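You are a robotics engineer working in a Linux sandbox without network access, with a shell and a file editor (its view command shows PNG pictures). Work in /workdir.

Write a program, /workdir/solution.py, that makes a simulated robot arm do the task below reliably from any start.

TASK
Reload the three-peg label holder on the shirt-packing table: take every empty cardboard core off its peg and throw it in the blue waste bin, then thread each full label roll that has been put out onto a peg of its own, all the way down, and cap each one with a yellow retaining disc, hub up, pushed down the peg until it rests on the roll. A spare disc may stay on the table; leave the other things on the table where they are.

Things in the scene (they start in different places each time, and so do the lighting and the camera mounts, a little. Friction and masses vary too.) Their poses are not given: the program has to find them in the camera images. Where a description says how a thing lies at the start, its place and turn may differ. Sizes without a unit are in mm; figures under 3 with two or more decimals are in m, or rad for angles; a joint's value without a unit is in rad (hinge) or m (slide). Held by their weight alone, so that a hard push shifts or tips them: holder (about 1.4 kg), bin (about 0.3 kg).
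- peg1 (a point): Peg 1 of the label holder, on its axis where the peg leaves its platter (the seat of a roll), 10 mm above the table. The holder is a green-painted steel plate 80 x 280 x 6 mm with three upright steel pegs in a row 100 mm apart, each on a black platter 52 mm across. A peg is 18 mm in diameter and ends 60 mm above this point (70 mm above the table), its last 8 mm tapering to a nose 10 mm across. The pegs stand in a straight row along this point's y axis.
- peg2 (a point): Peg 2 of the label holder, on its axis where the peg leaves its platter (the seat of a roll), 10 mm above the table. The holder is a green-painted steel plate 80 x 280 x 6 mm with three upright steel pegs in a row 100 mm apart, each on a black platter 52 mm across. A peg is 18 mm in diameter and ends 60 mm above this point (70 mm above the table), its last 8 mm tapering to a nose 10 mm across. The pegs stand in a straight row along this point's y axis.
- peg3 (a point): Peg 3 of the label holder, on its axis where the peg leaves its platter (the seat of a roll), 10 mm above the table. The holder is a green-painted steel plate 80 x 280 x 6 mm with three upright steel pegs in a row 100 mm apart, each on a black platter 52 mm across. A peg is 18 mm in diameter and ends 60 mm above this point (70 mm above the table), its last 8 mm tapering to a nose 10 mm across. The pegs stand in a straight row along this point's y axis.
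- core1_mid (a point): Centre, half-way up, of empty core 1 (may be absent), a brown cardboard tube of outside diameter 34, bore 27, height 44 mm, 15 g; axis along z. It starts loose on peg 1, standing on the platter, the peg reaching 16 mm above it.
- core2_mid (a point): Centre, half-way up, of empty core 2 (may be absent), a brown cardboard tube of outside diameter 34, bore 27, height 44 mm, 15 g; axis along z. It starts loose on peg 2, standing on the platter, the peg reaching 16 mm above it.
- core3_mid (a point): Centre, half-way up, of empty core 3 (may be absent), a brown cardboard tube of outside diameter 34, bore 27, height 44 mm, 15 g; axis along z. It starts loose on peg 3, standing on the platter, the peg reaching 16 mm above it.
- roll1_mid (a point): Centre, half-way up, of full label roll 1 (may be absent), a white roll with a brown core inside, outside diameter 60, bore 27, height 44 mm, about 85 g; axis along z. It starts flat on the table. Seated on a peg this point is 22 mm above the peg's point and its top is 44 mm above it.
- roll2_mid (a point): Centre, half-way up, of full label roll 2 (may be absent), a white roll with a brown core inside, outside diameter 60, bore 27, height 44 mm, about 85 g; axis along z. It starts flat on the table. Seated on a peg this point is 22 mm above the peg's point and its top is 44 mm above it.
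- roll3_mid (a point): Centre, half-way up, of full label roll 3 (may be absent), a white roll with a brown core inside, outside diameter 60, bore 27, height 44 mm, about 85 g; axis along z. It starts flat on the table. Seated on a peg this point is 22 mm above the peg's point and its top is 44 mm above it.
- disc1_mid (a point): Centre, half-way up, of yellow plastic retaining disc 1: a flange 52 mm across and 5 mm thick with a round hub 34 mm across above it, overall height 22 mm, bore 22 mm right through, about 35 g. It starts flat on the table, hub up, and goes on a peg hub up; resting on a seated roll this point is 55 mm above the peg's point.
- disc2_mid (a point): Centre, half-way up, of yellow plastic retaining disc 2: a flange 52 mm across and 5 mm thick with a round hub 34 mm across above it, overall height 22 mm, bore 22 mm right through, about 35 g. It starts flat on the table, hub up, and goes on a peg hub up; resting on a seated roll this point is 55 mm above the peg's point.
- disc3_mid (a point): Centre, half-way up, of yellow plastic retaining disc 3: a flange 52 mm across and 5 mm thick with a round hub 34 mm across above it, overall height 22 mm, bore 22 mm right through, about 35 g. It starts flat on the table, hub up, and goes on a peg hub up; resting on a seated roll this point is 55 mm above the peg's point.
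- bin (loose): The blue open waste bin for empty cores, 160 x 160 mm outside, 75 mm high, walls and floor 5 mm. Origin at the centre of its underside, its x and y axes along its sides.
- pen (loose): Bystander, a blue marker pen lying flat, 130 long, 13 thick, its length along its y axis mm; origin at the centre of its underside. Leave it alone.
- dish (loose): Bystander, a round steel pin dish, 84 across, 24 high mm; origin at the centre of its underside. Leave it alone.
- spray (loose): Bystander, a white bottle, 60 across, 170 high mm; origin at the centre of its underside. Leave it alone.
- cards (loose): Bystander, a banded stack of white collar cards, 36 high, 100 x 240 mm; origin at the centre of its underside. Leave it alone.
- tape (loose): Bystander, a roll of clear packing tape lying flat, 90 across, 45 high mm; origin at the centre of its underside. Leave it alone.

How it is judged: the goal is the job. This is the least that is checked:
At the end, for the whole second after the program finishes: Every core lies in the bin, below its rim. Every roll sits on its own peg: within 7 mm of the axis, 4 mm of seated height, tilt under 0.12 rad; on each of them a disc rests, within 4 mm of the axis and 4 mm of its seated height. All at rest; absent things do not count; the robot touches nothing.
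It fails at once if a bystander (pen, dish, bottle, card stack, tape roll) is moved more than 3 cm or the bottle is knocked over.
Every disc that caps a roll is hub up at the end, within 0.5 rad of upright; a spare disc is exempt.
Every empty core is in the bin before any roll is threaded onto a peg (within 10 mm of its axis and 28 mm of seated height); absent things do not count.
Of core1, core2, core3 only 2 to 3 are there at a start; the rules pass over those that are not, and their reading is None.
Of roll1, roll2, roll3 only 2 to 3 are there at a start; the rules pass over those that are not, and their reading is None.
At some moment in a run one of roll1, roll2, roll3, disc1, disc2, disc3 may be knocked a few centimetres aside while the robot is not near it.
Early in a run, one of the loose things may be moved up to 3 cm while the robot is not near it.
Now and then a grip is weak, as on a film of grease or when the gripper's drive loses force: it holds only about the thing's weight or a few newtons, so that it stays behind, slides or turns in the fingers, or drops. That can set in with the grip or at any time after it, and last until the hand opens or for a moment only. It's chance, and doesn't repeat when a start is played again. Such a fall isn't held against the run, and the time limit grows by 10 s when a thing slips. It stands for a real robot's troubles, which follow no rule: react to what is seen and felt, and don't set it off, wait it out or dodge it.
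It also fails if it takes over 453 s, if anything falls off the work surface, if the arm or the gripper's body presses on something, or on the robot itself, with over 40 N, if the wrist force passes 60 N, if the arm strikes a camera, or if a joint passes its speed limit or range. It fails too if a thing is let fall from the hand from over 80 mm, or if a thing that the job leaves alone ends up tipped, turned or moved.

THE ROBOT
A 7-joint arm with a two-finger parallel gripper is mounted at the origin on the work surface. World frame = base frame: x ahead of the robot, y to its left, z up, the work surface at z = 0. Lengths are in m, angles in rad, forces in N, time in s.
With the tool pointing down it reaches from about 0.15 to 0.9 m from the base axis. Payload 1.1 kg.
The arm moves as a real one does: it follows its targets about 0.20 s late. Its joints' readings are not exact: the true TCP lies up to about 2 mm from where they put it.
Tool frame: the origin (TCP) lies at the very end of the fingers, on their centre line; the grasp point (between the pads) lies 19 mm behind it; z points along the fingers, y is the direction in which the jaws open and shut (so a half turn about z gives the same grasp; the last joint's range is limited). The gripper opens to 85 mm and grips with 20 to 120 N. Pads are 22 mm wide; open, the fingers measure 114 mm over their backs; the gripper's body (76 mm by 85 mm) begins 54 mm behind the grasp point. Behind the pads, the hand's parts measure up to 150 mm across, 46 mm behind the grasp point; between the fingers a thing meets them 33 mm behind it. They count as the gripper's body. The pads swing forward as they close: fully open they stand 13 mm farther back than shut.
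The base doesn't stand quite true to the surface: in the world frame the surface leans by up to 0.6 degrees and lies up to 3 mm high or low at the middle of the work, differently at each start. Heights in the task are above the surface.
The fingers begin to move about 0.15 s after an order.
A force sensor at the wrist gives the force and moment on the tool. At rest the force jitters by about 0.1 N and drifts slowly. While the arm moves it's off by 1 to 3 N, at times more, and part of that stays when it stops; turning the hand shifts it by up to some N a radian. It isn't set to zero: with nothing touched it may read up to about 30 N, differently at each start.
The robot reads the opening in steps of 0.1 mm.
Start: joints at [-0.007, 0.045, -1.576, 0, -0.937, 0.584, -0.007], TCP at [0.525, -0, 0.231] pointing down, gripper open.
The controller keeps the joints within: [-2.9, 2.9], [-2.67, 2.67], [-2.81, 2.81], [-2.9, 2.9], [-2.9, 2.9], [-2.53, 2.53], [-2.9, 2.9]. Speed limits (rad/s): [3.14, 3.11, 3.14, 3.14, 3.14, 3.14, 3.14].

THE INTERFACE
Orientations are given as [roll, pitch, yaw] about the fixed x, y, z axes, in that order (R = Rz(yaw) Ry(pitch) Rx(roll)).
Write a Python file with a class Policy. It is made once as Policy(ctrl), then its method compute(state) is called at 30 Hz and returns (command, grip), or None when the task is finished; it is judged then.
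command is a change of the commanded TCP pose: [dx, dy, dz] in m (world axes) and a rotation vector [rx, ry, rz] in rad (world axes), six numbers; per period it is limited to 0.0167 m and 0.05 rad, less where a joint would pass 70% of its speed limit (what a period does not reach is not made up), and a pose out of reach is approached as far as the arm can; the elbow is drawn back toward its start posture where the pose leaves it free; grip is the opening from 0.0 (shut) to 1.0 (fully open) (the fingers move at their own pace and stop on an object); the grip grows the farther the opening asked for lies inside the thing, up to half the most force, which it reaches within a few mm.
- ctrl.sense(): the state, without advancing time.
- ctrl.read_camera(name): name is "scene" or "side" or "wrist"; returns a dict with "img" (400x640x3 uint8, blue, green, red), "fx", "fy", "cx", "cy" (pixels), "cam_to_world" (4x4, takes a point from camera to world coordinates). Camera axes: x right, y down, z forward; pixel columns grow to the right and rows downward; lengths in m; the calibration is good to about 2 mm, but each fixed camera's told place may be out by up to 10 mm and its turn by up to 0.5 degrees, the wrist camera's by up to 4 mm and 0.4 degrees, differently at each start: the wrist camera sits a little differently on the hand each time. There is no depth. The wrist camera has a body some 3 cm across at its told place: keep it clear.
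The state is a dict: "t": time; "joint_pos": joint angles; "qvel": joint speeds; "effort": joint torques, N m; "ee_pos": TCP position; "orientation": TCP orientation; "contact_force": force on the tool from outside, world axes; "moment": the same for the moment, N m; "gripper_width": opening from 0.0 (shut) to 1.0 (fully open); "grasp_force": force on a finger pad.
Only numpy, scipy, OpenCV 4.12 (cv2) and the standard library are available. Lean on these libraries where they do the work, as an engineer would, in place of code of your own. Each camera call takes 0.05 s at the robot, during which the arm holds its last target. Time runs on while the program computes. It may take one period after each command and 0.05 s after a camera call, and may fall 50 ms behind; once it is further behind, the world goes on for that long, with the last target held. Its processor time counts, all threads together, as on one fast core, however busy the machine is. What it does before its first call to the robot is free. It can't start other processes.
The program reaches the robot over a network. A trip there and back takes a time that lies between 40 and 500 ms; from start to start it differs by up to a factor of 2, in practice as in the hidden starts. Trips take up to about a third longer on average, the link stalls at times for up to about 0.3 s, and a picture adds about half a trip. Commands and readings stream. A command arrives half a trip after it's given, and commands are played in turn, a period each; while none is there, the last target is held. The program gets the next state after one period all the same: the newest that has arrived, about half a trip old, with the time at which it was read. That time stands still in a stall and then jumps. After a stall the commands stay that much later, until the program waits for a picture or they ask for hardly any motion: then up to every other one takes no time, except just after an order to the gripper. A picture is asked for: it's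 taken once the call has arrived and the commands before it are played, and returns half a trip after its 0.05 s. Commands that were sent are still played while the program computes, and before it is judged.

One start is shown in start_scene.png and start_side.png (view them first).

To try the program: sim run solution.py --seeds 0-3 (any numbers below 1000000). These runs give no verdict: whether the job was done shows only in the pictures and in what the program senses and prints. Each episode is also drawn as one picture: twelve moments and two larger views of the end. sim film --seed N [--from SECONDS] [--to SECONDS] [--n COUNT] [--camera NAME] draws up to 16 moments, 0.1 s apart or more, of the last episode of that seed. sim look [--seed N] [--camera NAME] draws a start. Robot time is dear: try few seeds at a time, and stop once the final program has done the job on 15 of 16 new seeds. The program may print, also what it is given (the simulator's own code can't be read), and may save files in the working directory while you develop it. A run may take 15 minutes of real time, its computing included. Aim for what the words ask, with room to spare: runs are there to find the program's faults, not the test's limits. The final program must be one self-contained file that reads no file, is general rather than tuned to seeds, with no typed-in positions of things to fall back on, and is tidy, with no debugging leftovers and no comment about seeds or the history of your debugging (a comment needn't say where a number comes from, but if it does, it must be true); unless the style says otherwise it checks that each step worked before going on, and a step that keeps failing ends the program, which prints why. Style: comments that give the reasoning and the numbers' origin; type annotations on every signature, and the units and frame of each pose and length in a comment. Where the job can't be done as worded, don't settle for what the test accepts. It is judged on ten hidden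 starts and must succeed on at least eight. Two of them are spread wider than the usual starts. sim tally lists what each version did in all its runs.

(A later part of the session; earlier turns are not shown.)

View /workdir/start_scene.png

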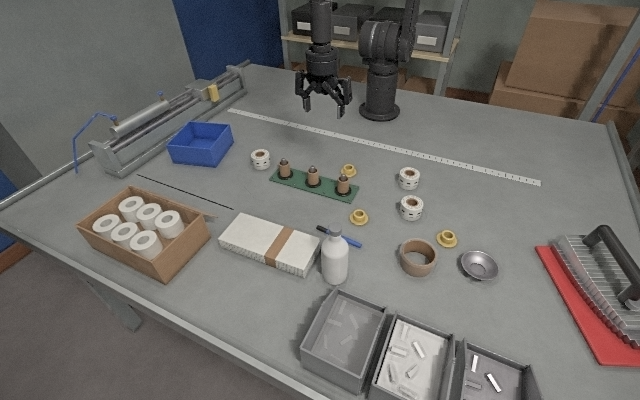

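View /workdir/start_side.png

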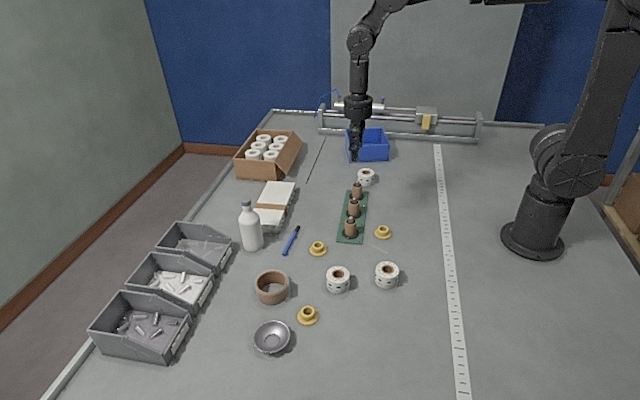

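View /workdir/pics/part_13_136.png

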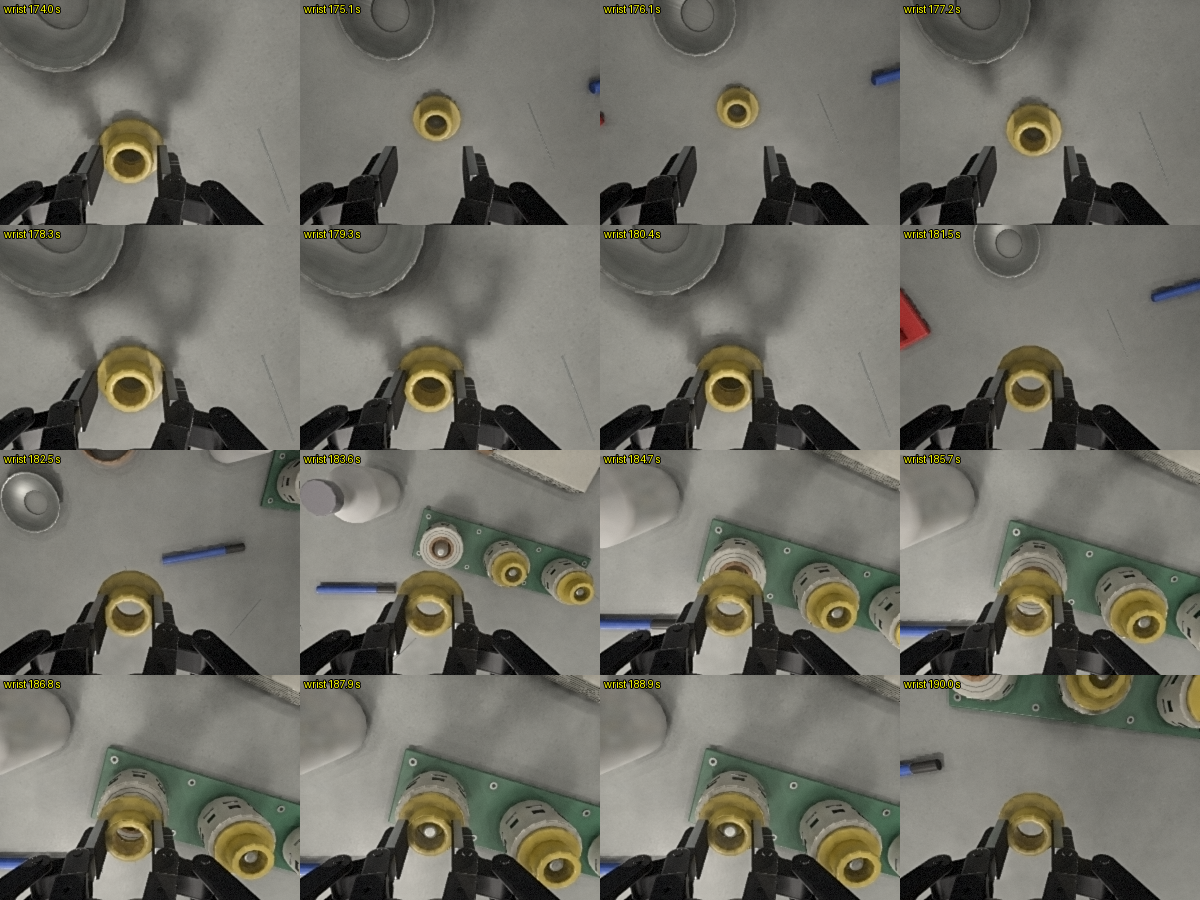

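```bash
cd /workdir && sim run solution.py --seeds 137-140; sim tally | tail -1
```

```text
seed 137: ran (204.08 s, 3.99 s of it while the program computed)
  peaks (forces smoothed over 0.04 s; joint_speed as a share of its limit): {'wrist_N': 17.24, 'joint_speed': 0.42}
  printed:
      20.9 s  pegs: core, core, core; on the table: roll, roll, roll, disc, disc, disc
      36.4 s  1 of 3 cores in the bin
      52.0 s  2 of 3 cores in the bin
      68.5 s  3 of 3 cores in the bin
      88.9 s  pegs: bare, bare, bare; on the table: roll, roll, roll, disc, disc, disc
      96.6 s  setback: the grip is weak
     115.2 s  roll on peg 3
     132.6 s  roll on peg 2
     151.5 s  roll on peg 1
     167.5 s  disc on peg 3
     182.9 s  disc on peg 1
     200.8 s  disc on peg 2
     202.5 s  done; pegs: capped, capped, capped; 3 cores in the bin
seed 138: ran (148.68 s, 3.28 s of it while the program computed)
  peaks (forces smoothed over 0.04 s; joint_speed as a share of its limit): {'wrist_N': 17.8, 'joint_speed': 0.41}
  printed:
      21.9 s  pegs: core, core, bare; on the table: roll, roll, disc, disc, disc
      36.9 s  1 of 2 cores in the bin
      51.7 s  2 of 2 cores in the bin
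      72.3 s  pegs: bare, bare, bare; on the table: roll, roll, disc, disc, disc
      90.9 s  roll on peg 3
     108.9 s  roll on peg 2
     126.8 s  disc on peg 3
     145.4 s  disc on peg 2
     147.2 s  done; pegs: bare, capped, capped; 2 cores in the bin
seed 139: ran (207.57 s, 3.42 s of it while the program computed)
  peaks (forces smoothed over 0.04 s; joint_speed as a share of its limit): {'wrist_N': 12.42, 'joint_speed': 0.47}
  printed:
      21.9 s  pegs: core, core, core; on the table: roll, roll, roll, disc, disc, disc
      37.2 s  1 of 3 cores in the bin
      52.0 s  2 of 3 cores in the bin
      67.8 s  3 of 3 cores in the bin
      88.9 s  pegs: bare, bare, bare; on the table: roll, roll, roll, disc, disc, disc
     106.9 s  roll on peg 1
     124.4 s  roll on peg 3
     147.5 s  roll on peg 2
     168.8 s  disc on peg 1
     186.3 s  disc on peg 3
     204.0 s  disc on peg 2
     206.0 s  done; pegs: capped, capped, capped; 3 cores in the bin
seed 140: ran (201.45 s, 3.31 s of it while the program computed)
  peaks (forces smoothed over 0.04 s; joint_speed as a share of its limit): {'wrist_N': 19.29, 'joint_speed': 0.47}
  printed:
      21.6 s  pegs: core, core, core; on the table: roll, disc, roll, disc, disc, roll
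      37.3 s  1 of 3 cores in the bin
      53.5 s  2 of 3 cores in the bin
      70.5 s  3 of 3 cores in the bin
      91.0 s  pegs: bare, bare, bare; on the table: roll, roll, disc, disc, disc, roll
     109.1 s  roll on peg 1
     127.6 s  roll on peg 2
     145.2 s  roll on peg 3
     161.7 s  disc on peg 3
     178.7 s  disc on peg 2
     197.5 s  disc on peg 1
     199.8 s  done; pegs: capped, capped, capped; 3 cores in the bin
seed 137 drawn, picture: /workdir/pics/film_65_137.png
seed 138 drawn, picture: /workdir/pics/film_65_138.png
seed 139 drawn, picture: /workdir/pics/film_65_139.png
seed 140 drawn, picture: /workdir/pics/film_65_140.png
4 run
version 20, solution.py as it stands: 12 runs, on seeds 128,130-140; peak wrist force 24 N, highest fall 19 mm, largest shift of a thing to be left alone 0 mm
```

View /workdir/pics/film_65_137.png

View /workdir/pics/film_65_138.png

View /workdir/pics/film_65_139.png

View /workdir/pics/film_65_140.png

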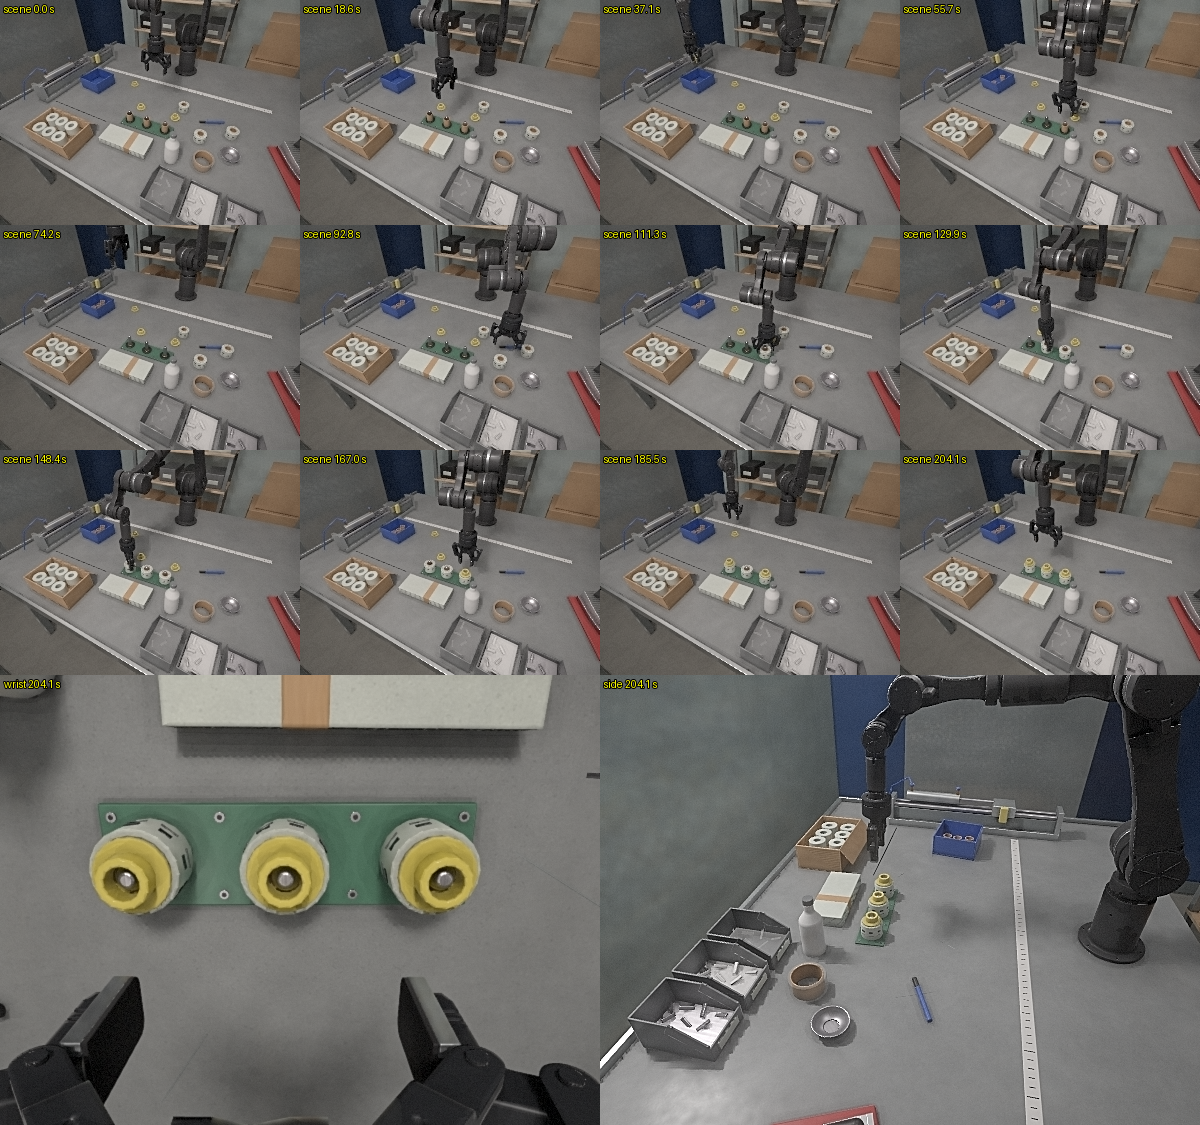

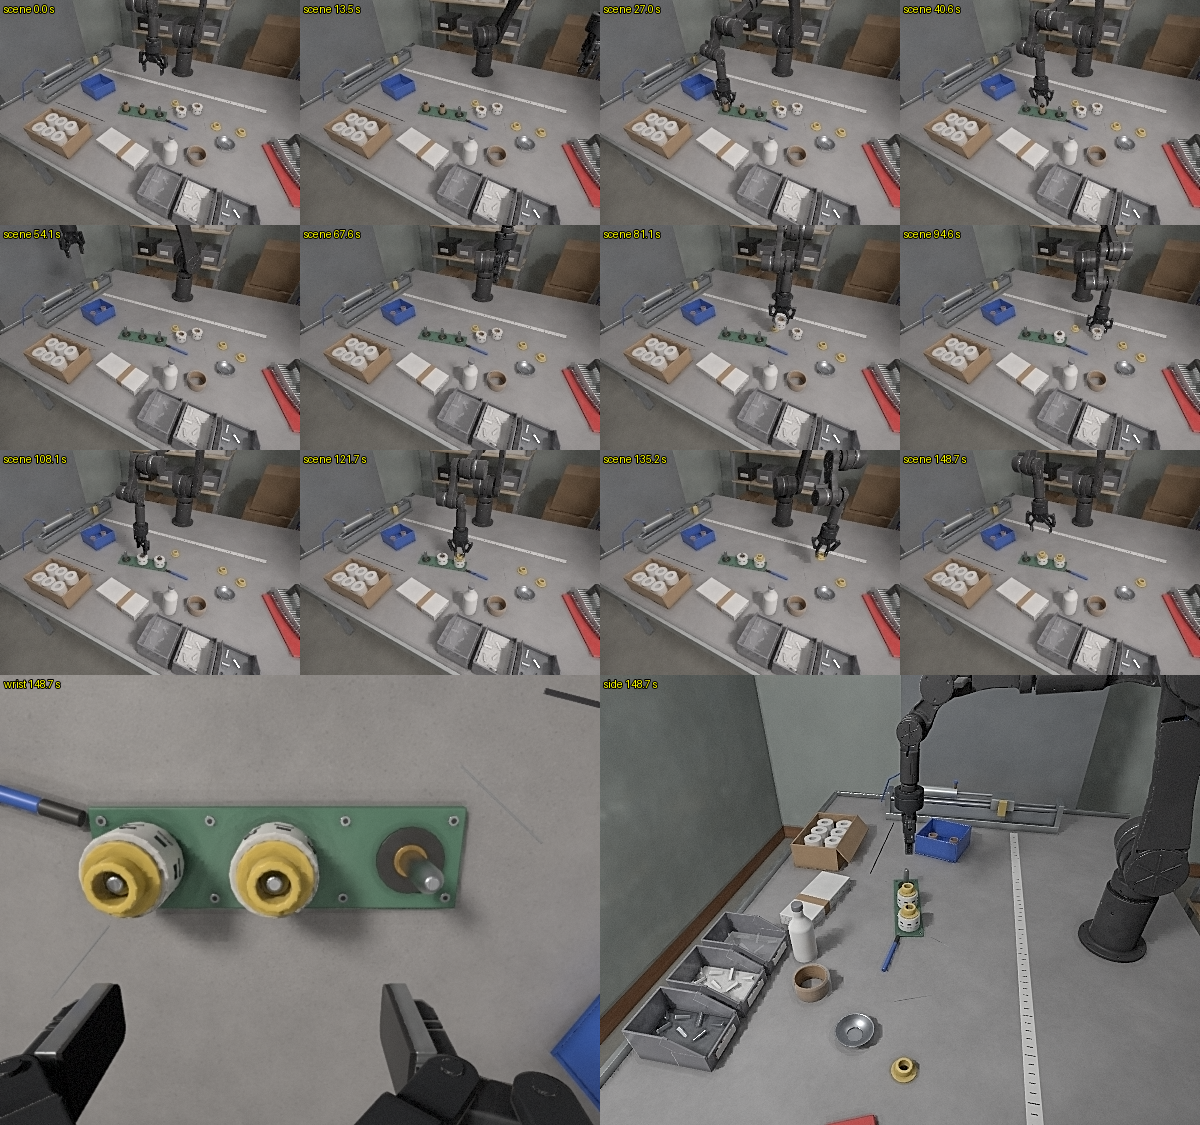

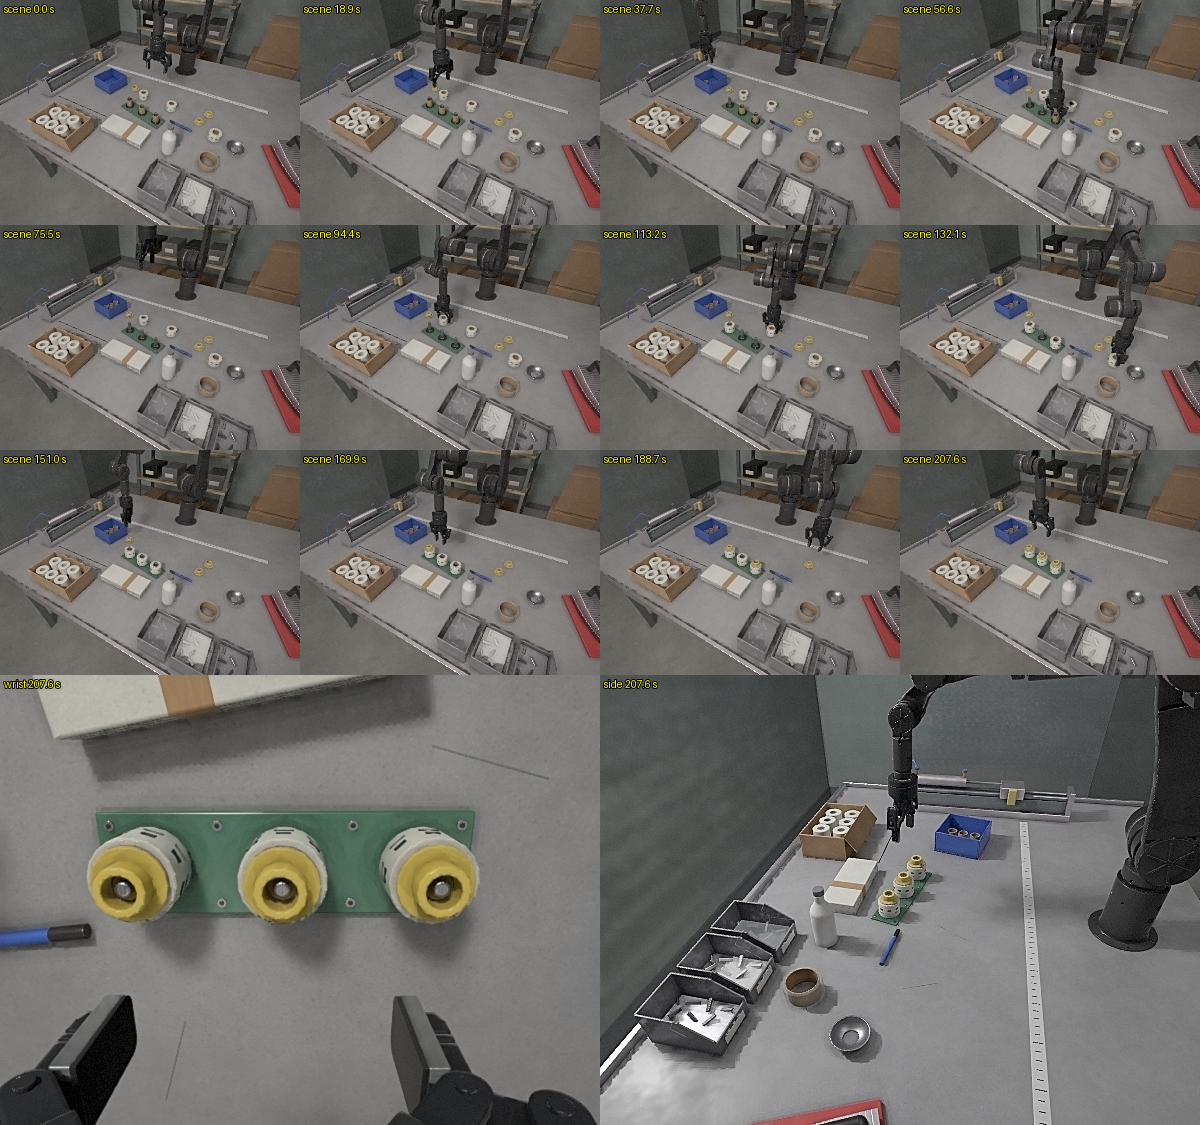

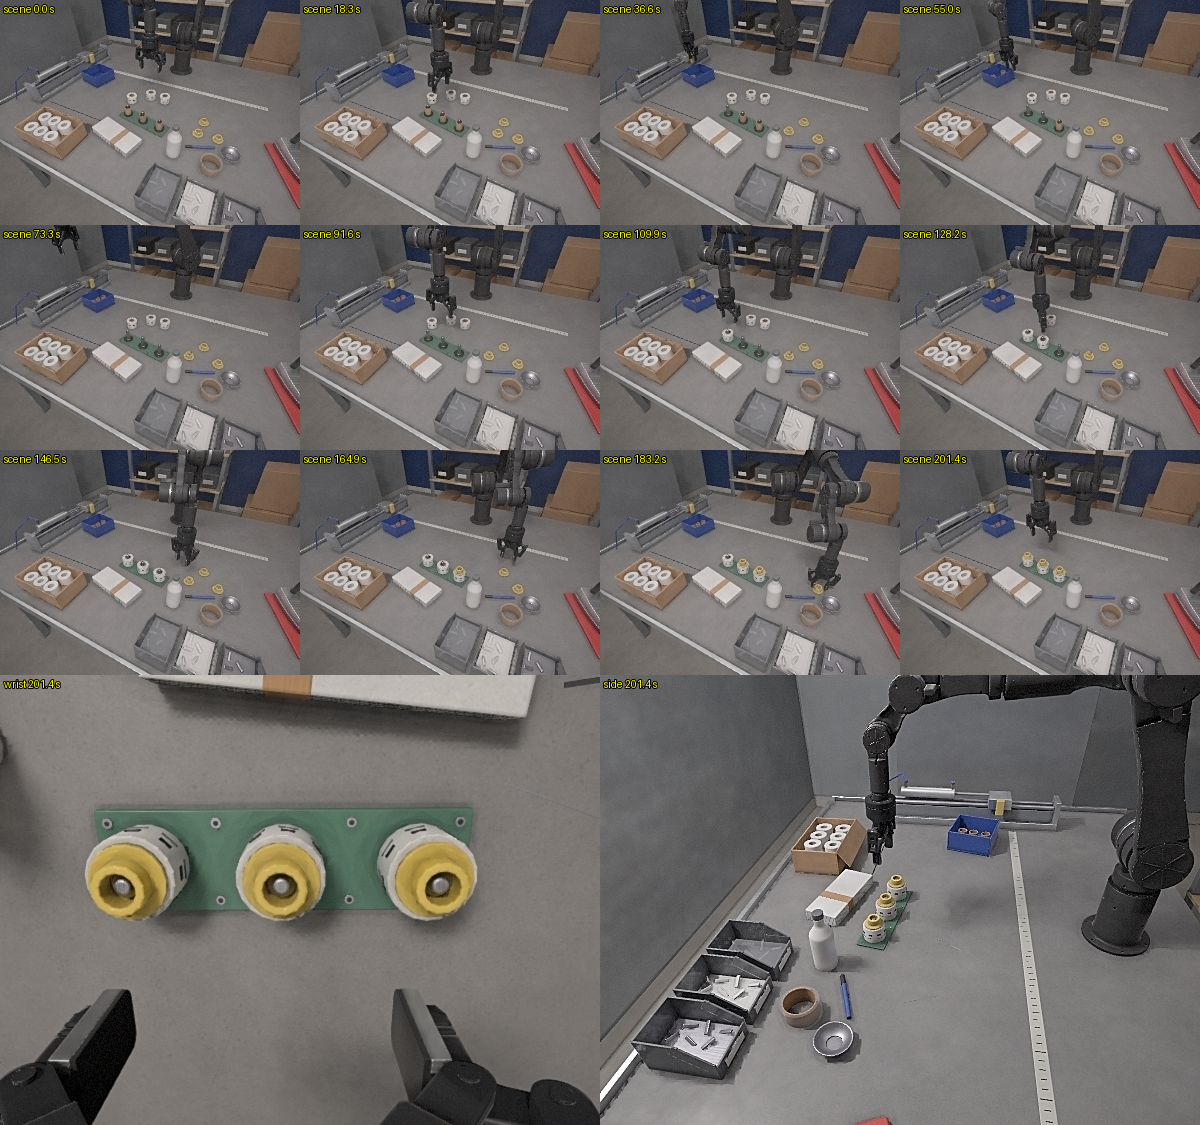

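```bash
cd /workdir && sim run solution.py --seeds 141-143; sim run solution.py --seeds 144-145; sim tally | tail -1
```

```text
seed 141: ran (254.54 s, 4.16 s of it while the program computed)
  peaks (forces smoothed over 0.04 s; joint_speed as a share of its limit): {'wrist_N': 19.77, 'joint_speed': 0.42}
  printed:
      22.2 s  pegs: core, core, core; on the table: roll, roll, roll, disc, disc, disc
      37.3 s  1 of 3 cores in the bin
      51.7 s  2 of 3 cores in the bin
      66.7 s  3 of 3 cores in the bin
      88.5 s  pegs: bare, bare, bare; on the table: roll, roll, roll, disc, disc, disc
      98.4 s  setback: the roll has turned in the fingers
     115.1 s  set the roll down to take it afresh
     134.2 s  pegs: bare, bare, bare; on the table: roll, roll, roll, disc, disc, disc
     153.3 s  roll on peg 3
     170.8 s  roll on peg 2
     190.2 s  roll on peg 1
     196.8 s  setback: the grip is weak
     214.3 s  disc on peg 1
     233.7 s  disc on peg 3
     251.1 s  disc on peg 2
     252.9 s  done; pegs: capped, capped, capped; 3 cores in the bin
seed 142: ran (164.98 s, 3.38 s of it while the program computed)
  peaks (forces smoothed over 0.04 s; joint_speed as a share of its limit): {'wrist_N': 11.82, 'joint_speed': 0.4}
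  printed:
      22.9 s  pegs: core, core, core; on the table: roll, roll, disc, disc, disc
      37.8 s  1 of 3 cores in the bin
      52.3 s  2 of 3 cores in the bin
      67.5 s  3 of 3 cores in the bin
      89.1 s  pegs: bare, bare, bare; on the table: roll, roll, disc, disc, disc
     108.4 s  roll on peg 2
     126.6 s  roll on peg 3
     144.2 s  disc on peg 3
     161.5 s  disc on peg 2
     163.4 s  done; pegs: bare, capped, capped; 3 cores in the bin
seed 143: ran (161.78 s, 2.77 s of it while the program computed)
  peaks (forces smoothed over 0.04 s; joint_speed as a share of its limit): {'wrist_N': 14.68, 'joint_speed': 0.4}
  printed:
      23.4 s  pegs: core, bare, core; on the table: roll, disc, roll, disc, disc
      39.2 s  1 of 2 cores in the bin
      55.7 s  2 of 2 cores in the bin
      78.1 s  pegs: bare, bare, bare; on the table: roll, roll, disc, disc, disc
      98.5 s  roll on peg 2
     118.7 s  roll on peg 3
     138.2 s  disc on peg 3
     158.1 s  disc on peg 2
     160.2 s  done; pegs: bare, capped, capped; 2 cores in the bin
seed 141 drawn, picture: /workdir/pics/film_68_141.png
seed 142 drawn, picture: /workdir/pics/film_68_142.png
seed 143 drawn, picture: /workdir/pics/film_68_143.png
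3 run
seed 144: ran (147.96 s, 2.44 s of it while the program computed)
  peaks (forces smoothed over 0.04 s; joint_speed as a share of its limit): {'wrist_N': 21.82, 'joint_speed': 0.41}
  printed:
      21.7 s  pegs: bare, core, core; on the table: disc, disc, disc, roll, roll
      36.7 s  1 of 2 cores in the bin
      52.6 s  2 of 2 cores in the bin
      74.0 s  pegs: bare, bare, bare; on the table: disc, disc, disc, roll, roll
      92.0 s  roll on peg 2
     110.3 s  roll on peg 3
     126.9 s  disc on peg 3
     144.5 s  disc on peg 2
     146.4 s  done; pegs: bare, capped, capped; 2 cores in the bin
seed 145: ran (177.52 s, 2.66 s of it while the program computed)
  peaks (forces smoothed over 0.04 s; joint_speed as a share of its limit): {'wrist_N': 18.95, 'joint_speed': 0.46}
  printed:
      21.0 s  pegs: core, core, bare; on the table: roll, disc, roll, roll, disc, disc
      34.9 s  1 of 2 cores in the bin
      49.2 s  2 of 2 cores in the bin
      69.6 s  pegs: bare, bare, bare; on the table: disc, roll, roll, roll, disc, disc
      86.7 s  roll on peg 2
     103.5 s  roll on peg 3
     121.3 s  roll on peg 1
     138.8 s  disc on peg 1
     155.7 s  disc on peg 3
     174.1 s  disc on peg 2
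     175.9 s  done; pegs: capped, capped, capped; 2 cores in the bin
seed 144 drawn, picture: /workdir/pics/film_70_144.png
seed 145 drawn, picture: /workdir/pics/film_70_145.png
2 run
version 20, solution.py as it stands: 17 runs, on seeds 128,130-145; peak wrist force 24 N, highest fall 19 mm, largest shift of a thing to be left alone 0 mm
```

```bash
cd /workdir && md5sum solution.py; python3 -c "compile(open('solution.py').read(),'s','exec')" && echo compiles; grep -n -i "dbg\|pic(\|seed\|debug\|open(\|pickle" solution.py; grep -n "^import\|^from" solution.py; sim tally | tail -11; timeout 90 sim film --seed 141 --from 93 --to 100 --n 12 --camera wrist
```

View /workdir/pics/film_68_141.png

View /workdir/pics/film_68_142.png

View /workdir/pics/film_68_143.png

View /workdir/pics/film_70_144.png

View /workdir/pics/film_70_145.png

```text
7c8aa22baa89b9cce45c63b6eac02c57  solution.py
compiles
14:from __future__ import annotations
16:from collections import deque
17:from dataclasses import dataclass, field, replace
18:from typing import Any, Callable, Generator, Optional, Sequence
20:import cv2
21:import numpy as np
22:from scipy.optimize import least_squares
23:from scipy.spatial.transform import Rotation
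version 10, dev/run.py: 3 runs, on seeds 23-24,26; peak wrist force 41 N, highest fall 82 mm, largest shift of a thing to be left alone 38 mm
version 11, solution.py: 3 runs, on seeds 100-102; peak wrist force 39 N, highest fall 17 mm, largest shift of a thing to be left alone 1 mm
version 12, solution.py: 4 runs, on seeds 103-106; peak wrist force 18 N, highest fall 18 mm, largest shift of a thing to be left alone 0 mm
version 13, dev/run.py: 1 runs, on seeds 106; peak wrist force 1 N, highest fall 0 mm, largest shift of a thing to be left alone 0 mm
version 14, dev/run.py: 1 runs, on seeds 106; peak wrist force 14 N, highest fall 17 mm, largest shift of a thing to be left alone 0 mm
version 15, solution.py: 8 runs, on seeds 107-114; peak wrist force 27 N, highest fall 18 mm, largest shift of a thing to be left alone 6 mm
version 16, solution.py: 4 runs, on seeds 114-117; peak wrist force 19 N, highest fall 18 mm, largest shift of a thing to be left alone 4 mm
version 17, dev/run.py: 1 runs, on seeds 116; peak wrist force 14 N, highest fall 13 mm, largest shift of a thing to be left alone 0 mm
version 18, solution.py: 12 runs, on seeds 118-129; peak wrist force 60 N, highest fall 19 mm, largest shift of a thing to be left alone 0 mm
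version 19, dev/run.py: 1 runs, on seeds 128; peak wrist force 9 N, highest fall 14 mm, largest shift of a thing to be left alone 0 mm
version 20, solution.py as it stands: 17 runs, on seeds 128,130-145; peak wrist force 24 N, highest fall 19 mm, largest shift of a thing to be left alone 0 mm
picture: /workdir/pics/part_14_141.png
```

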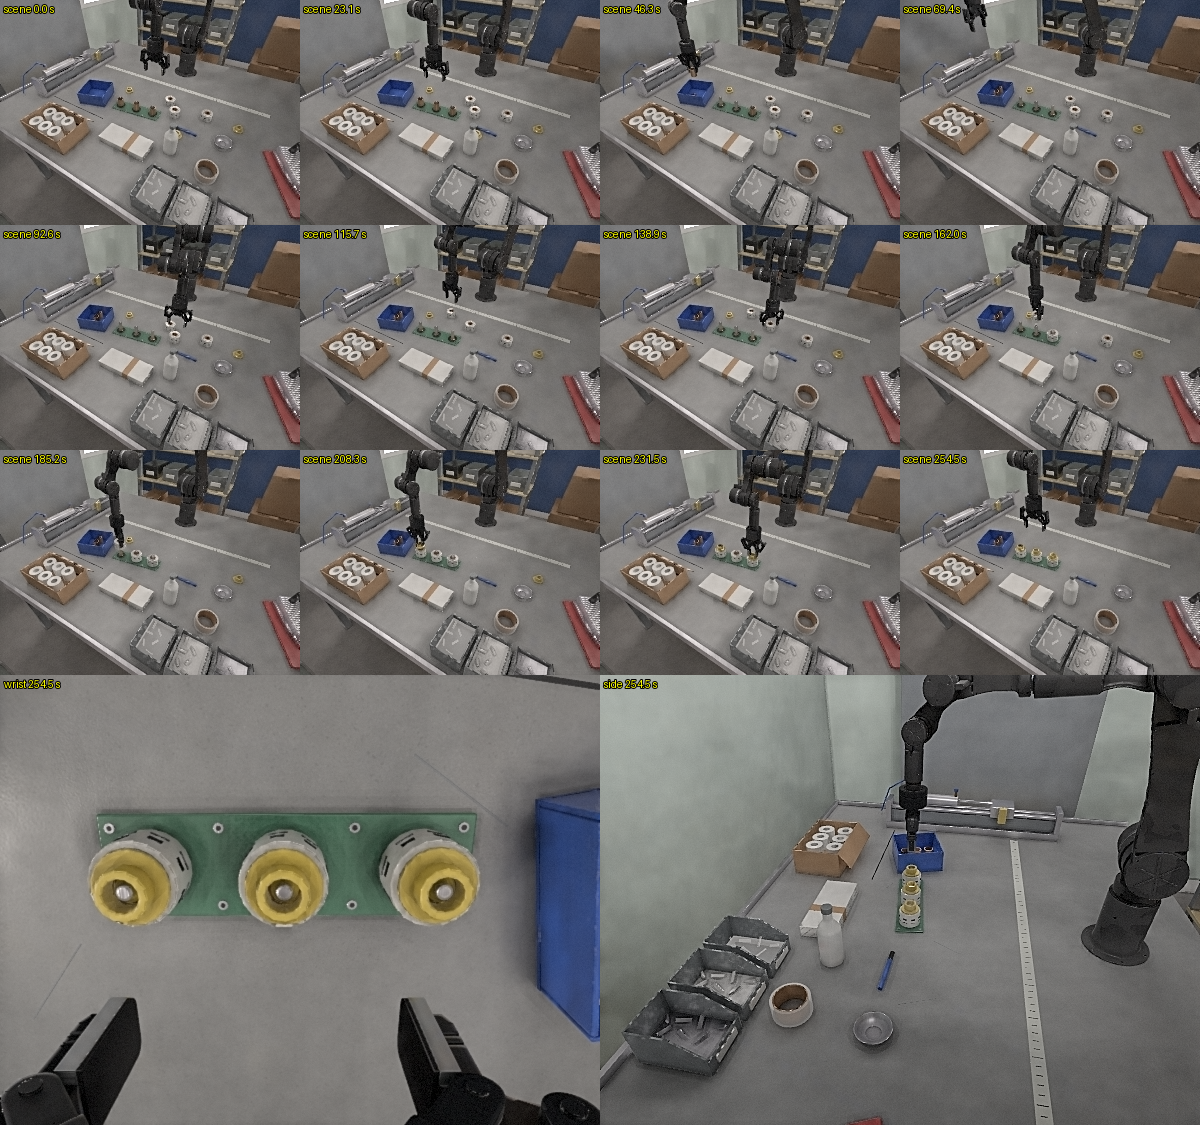

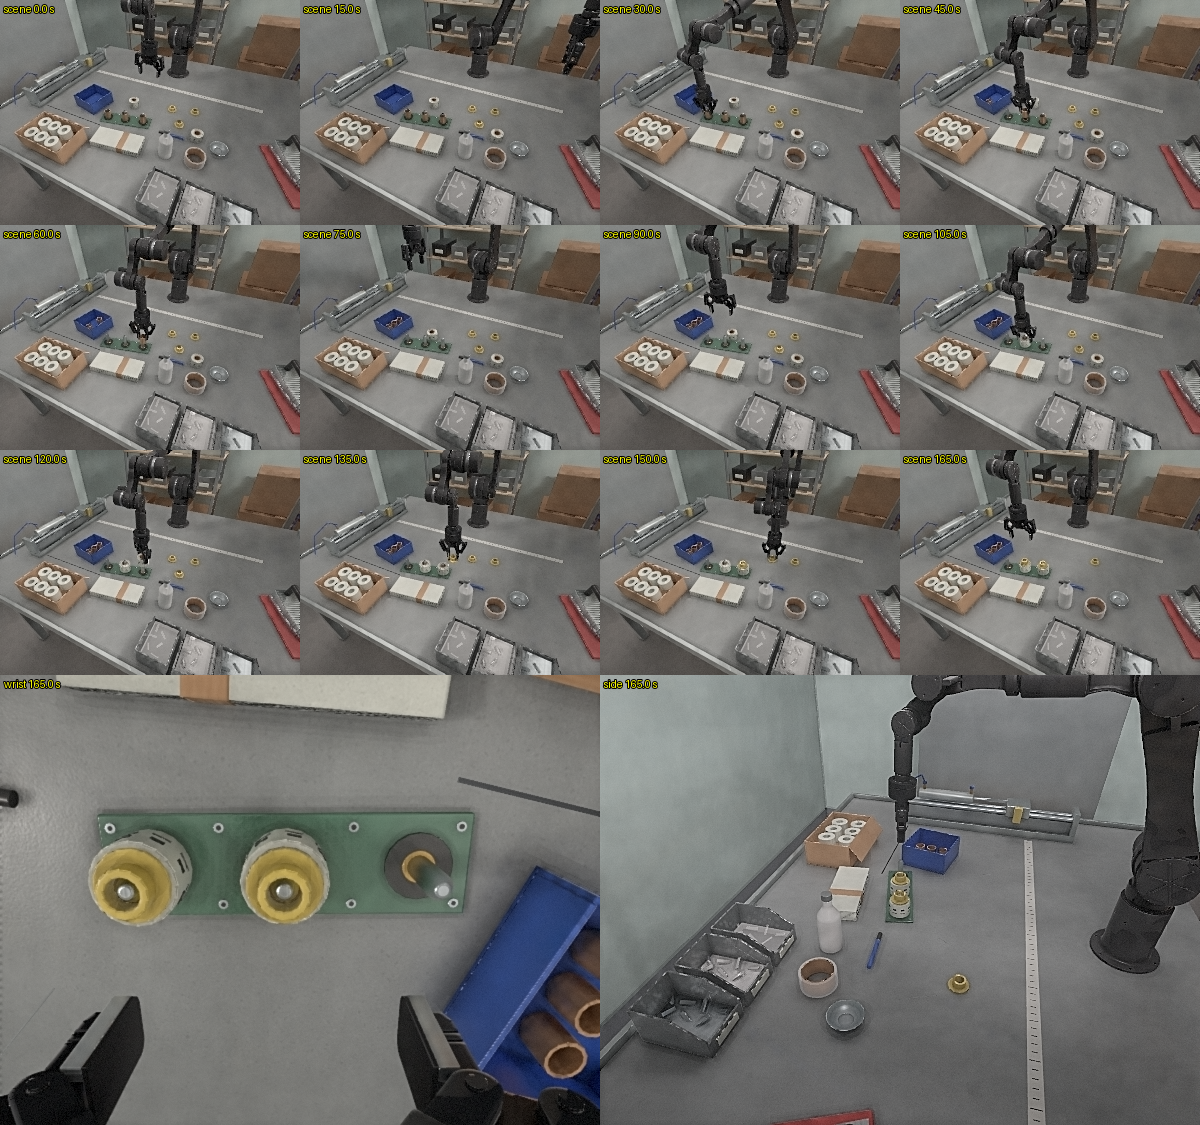

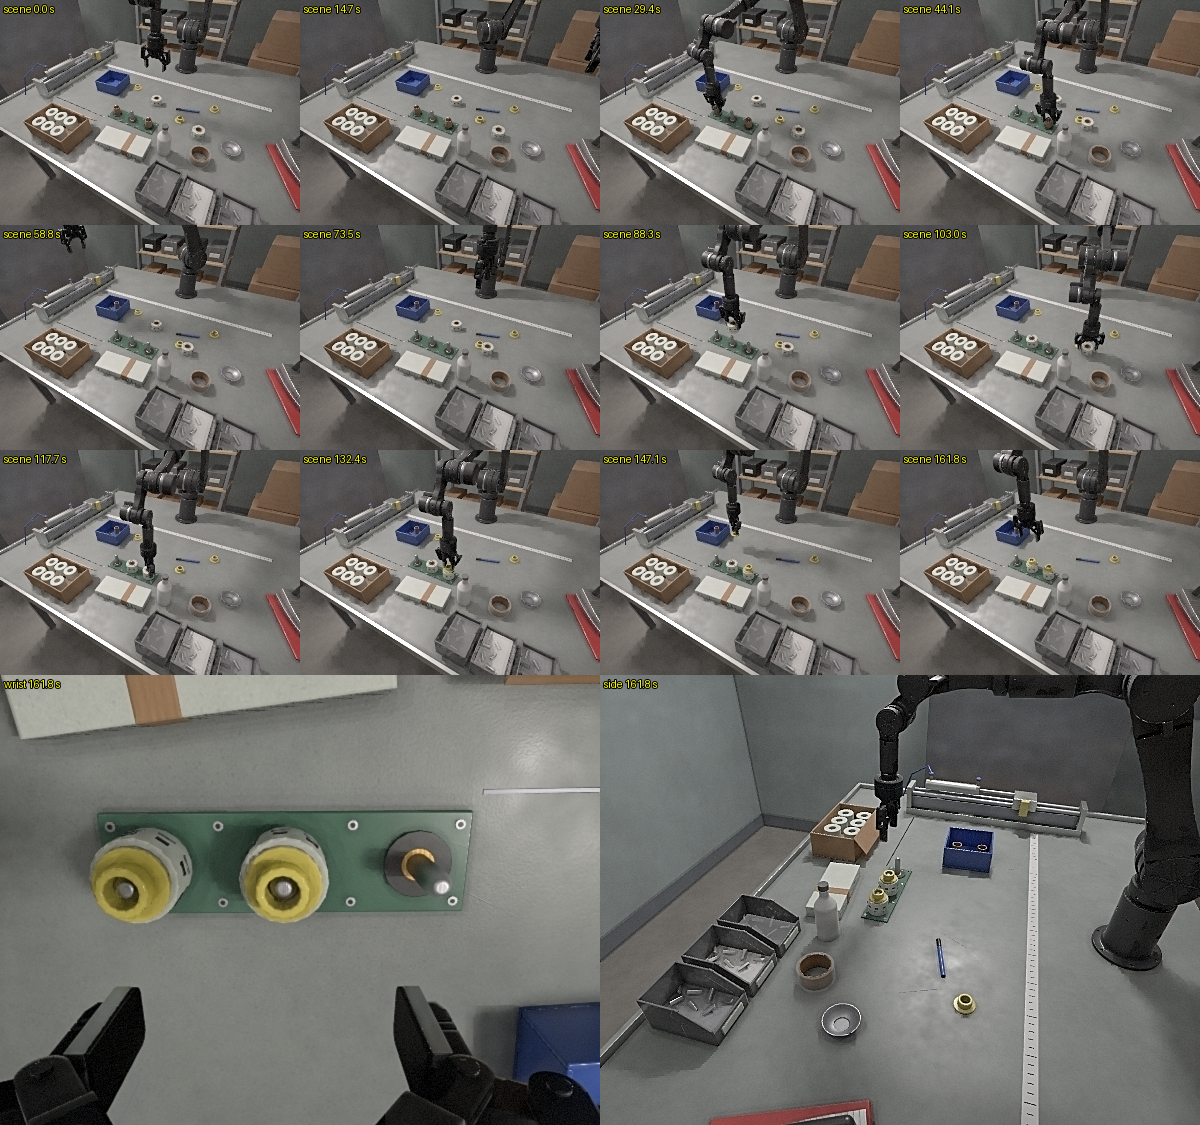

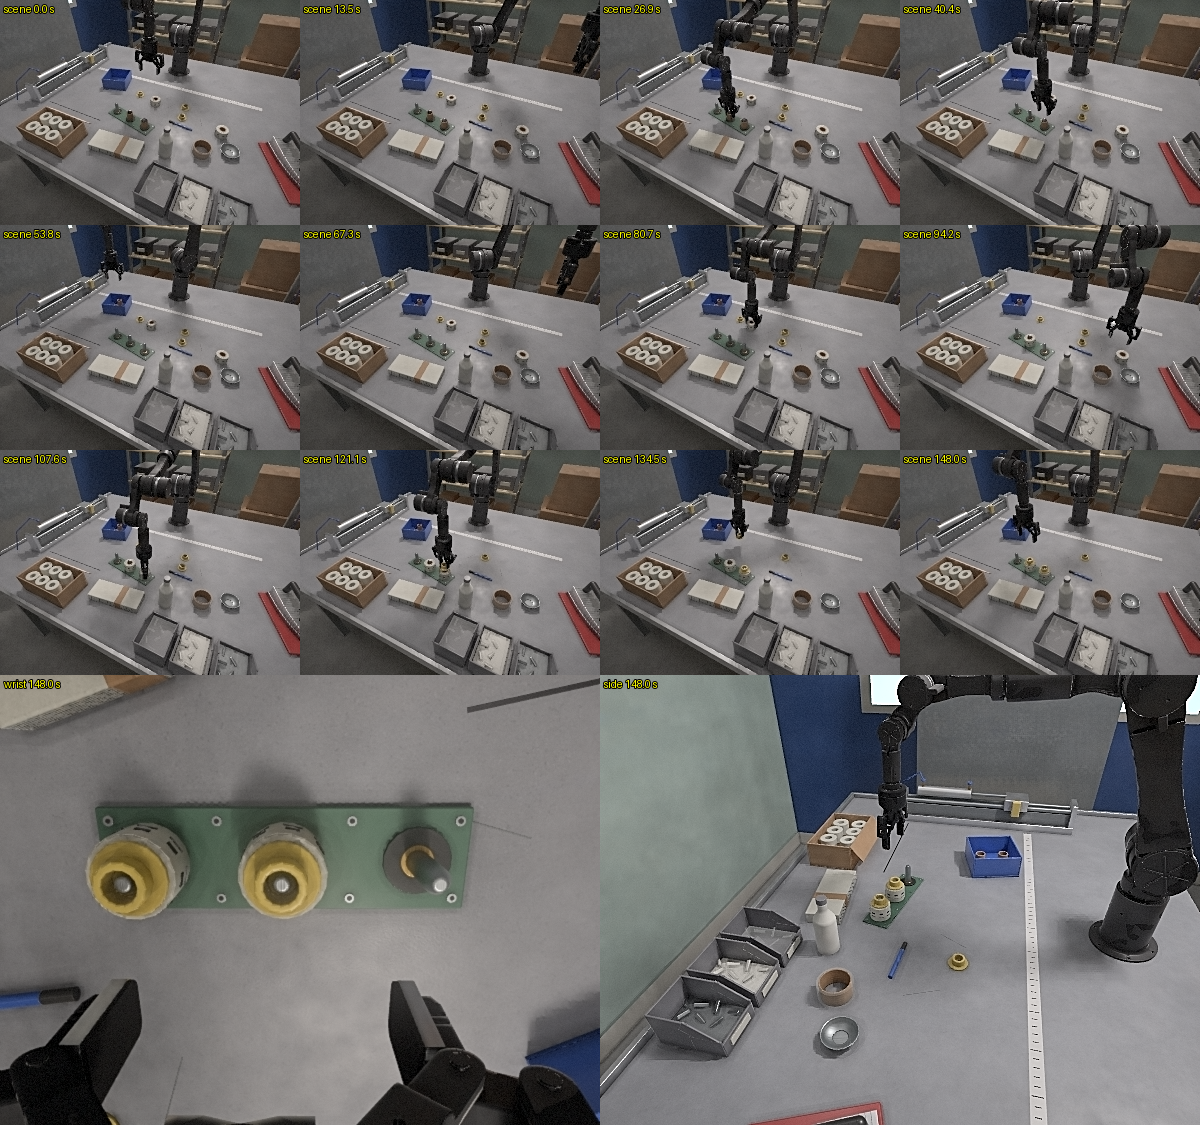

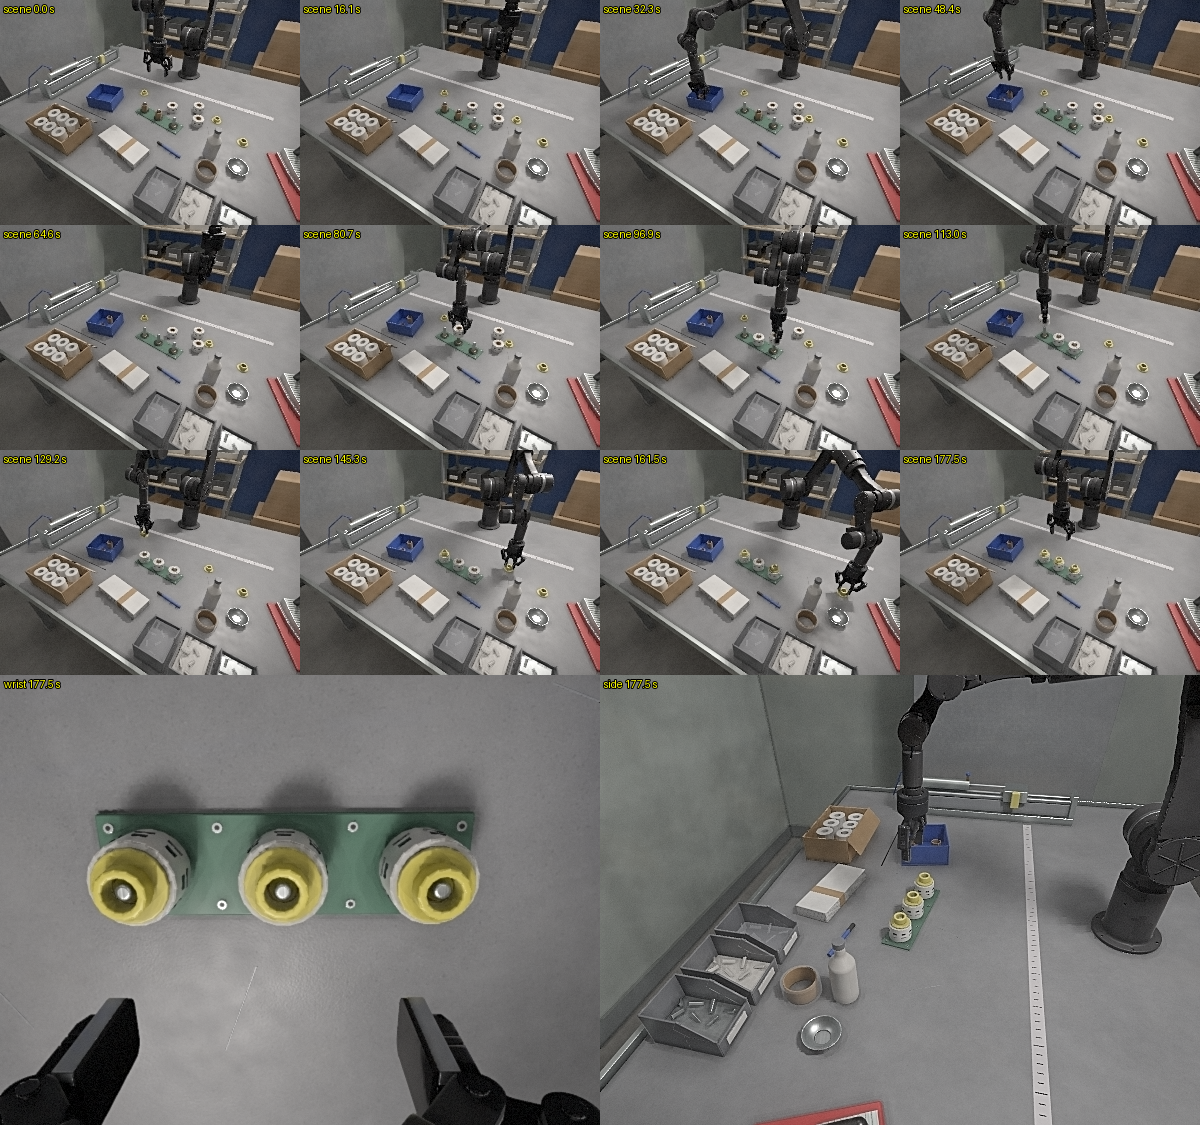

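View /workdir/pics/part_14_141.png

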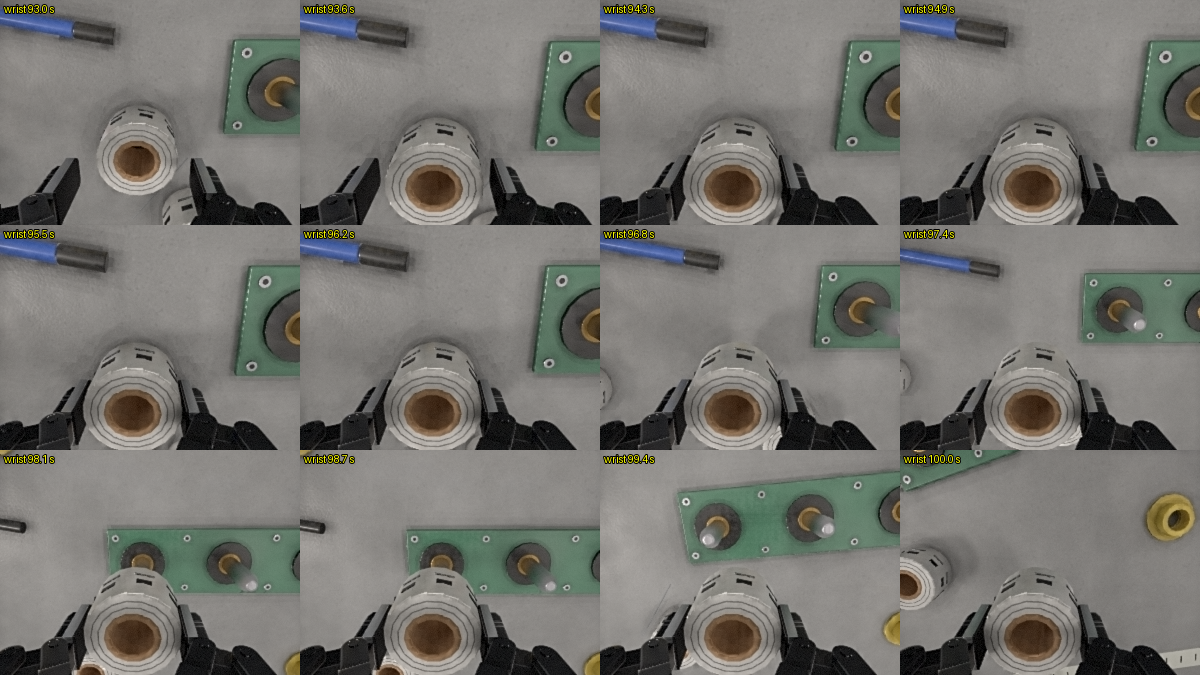

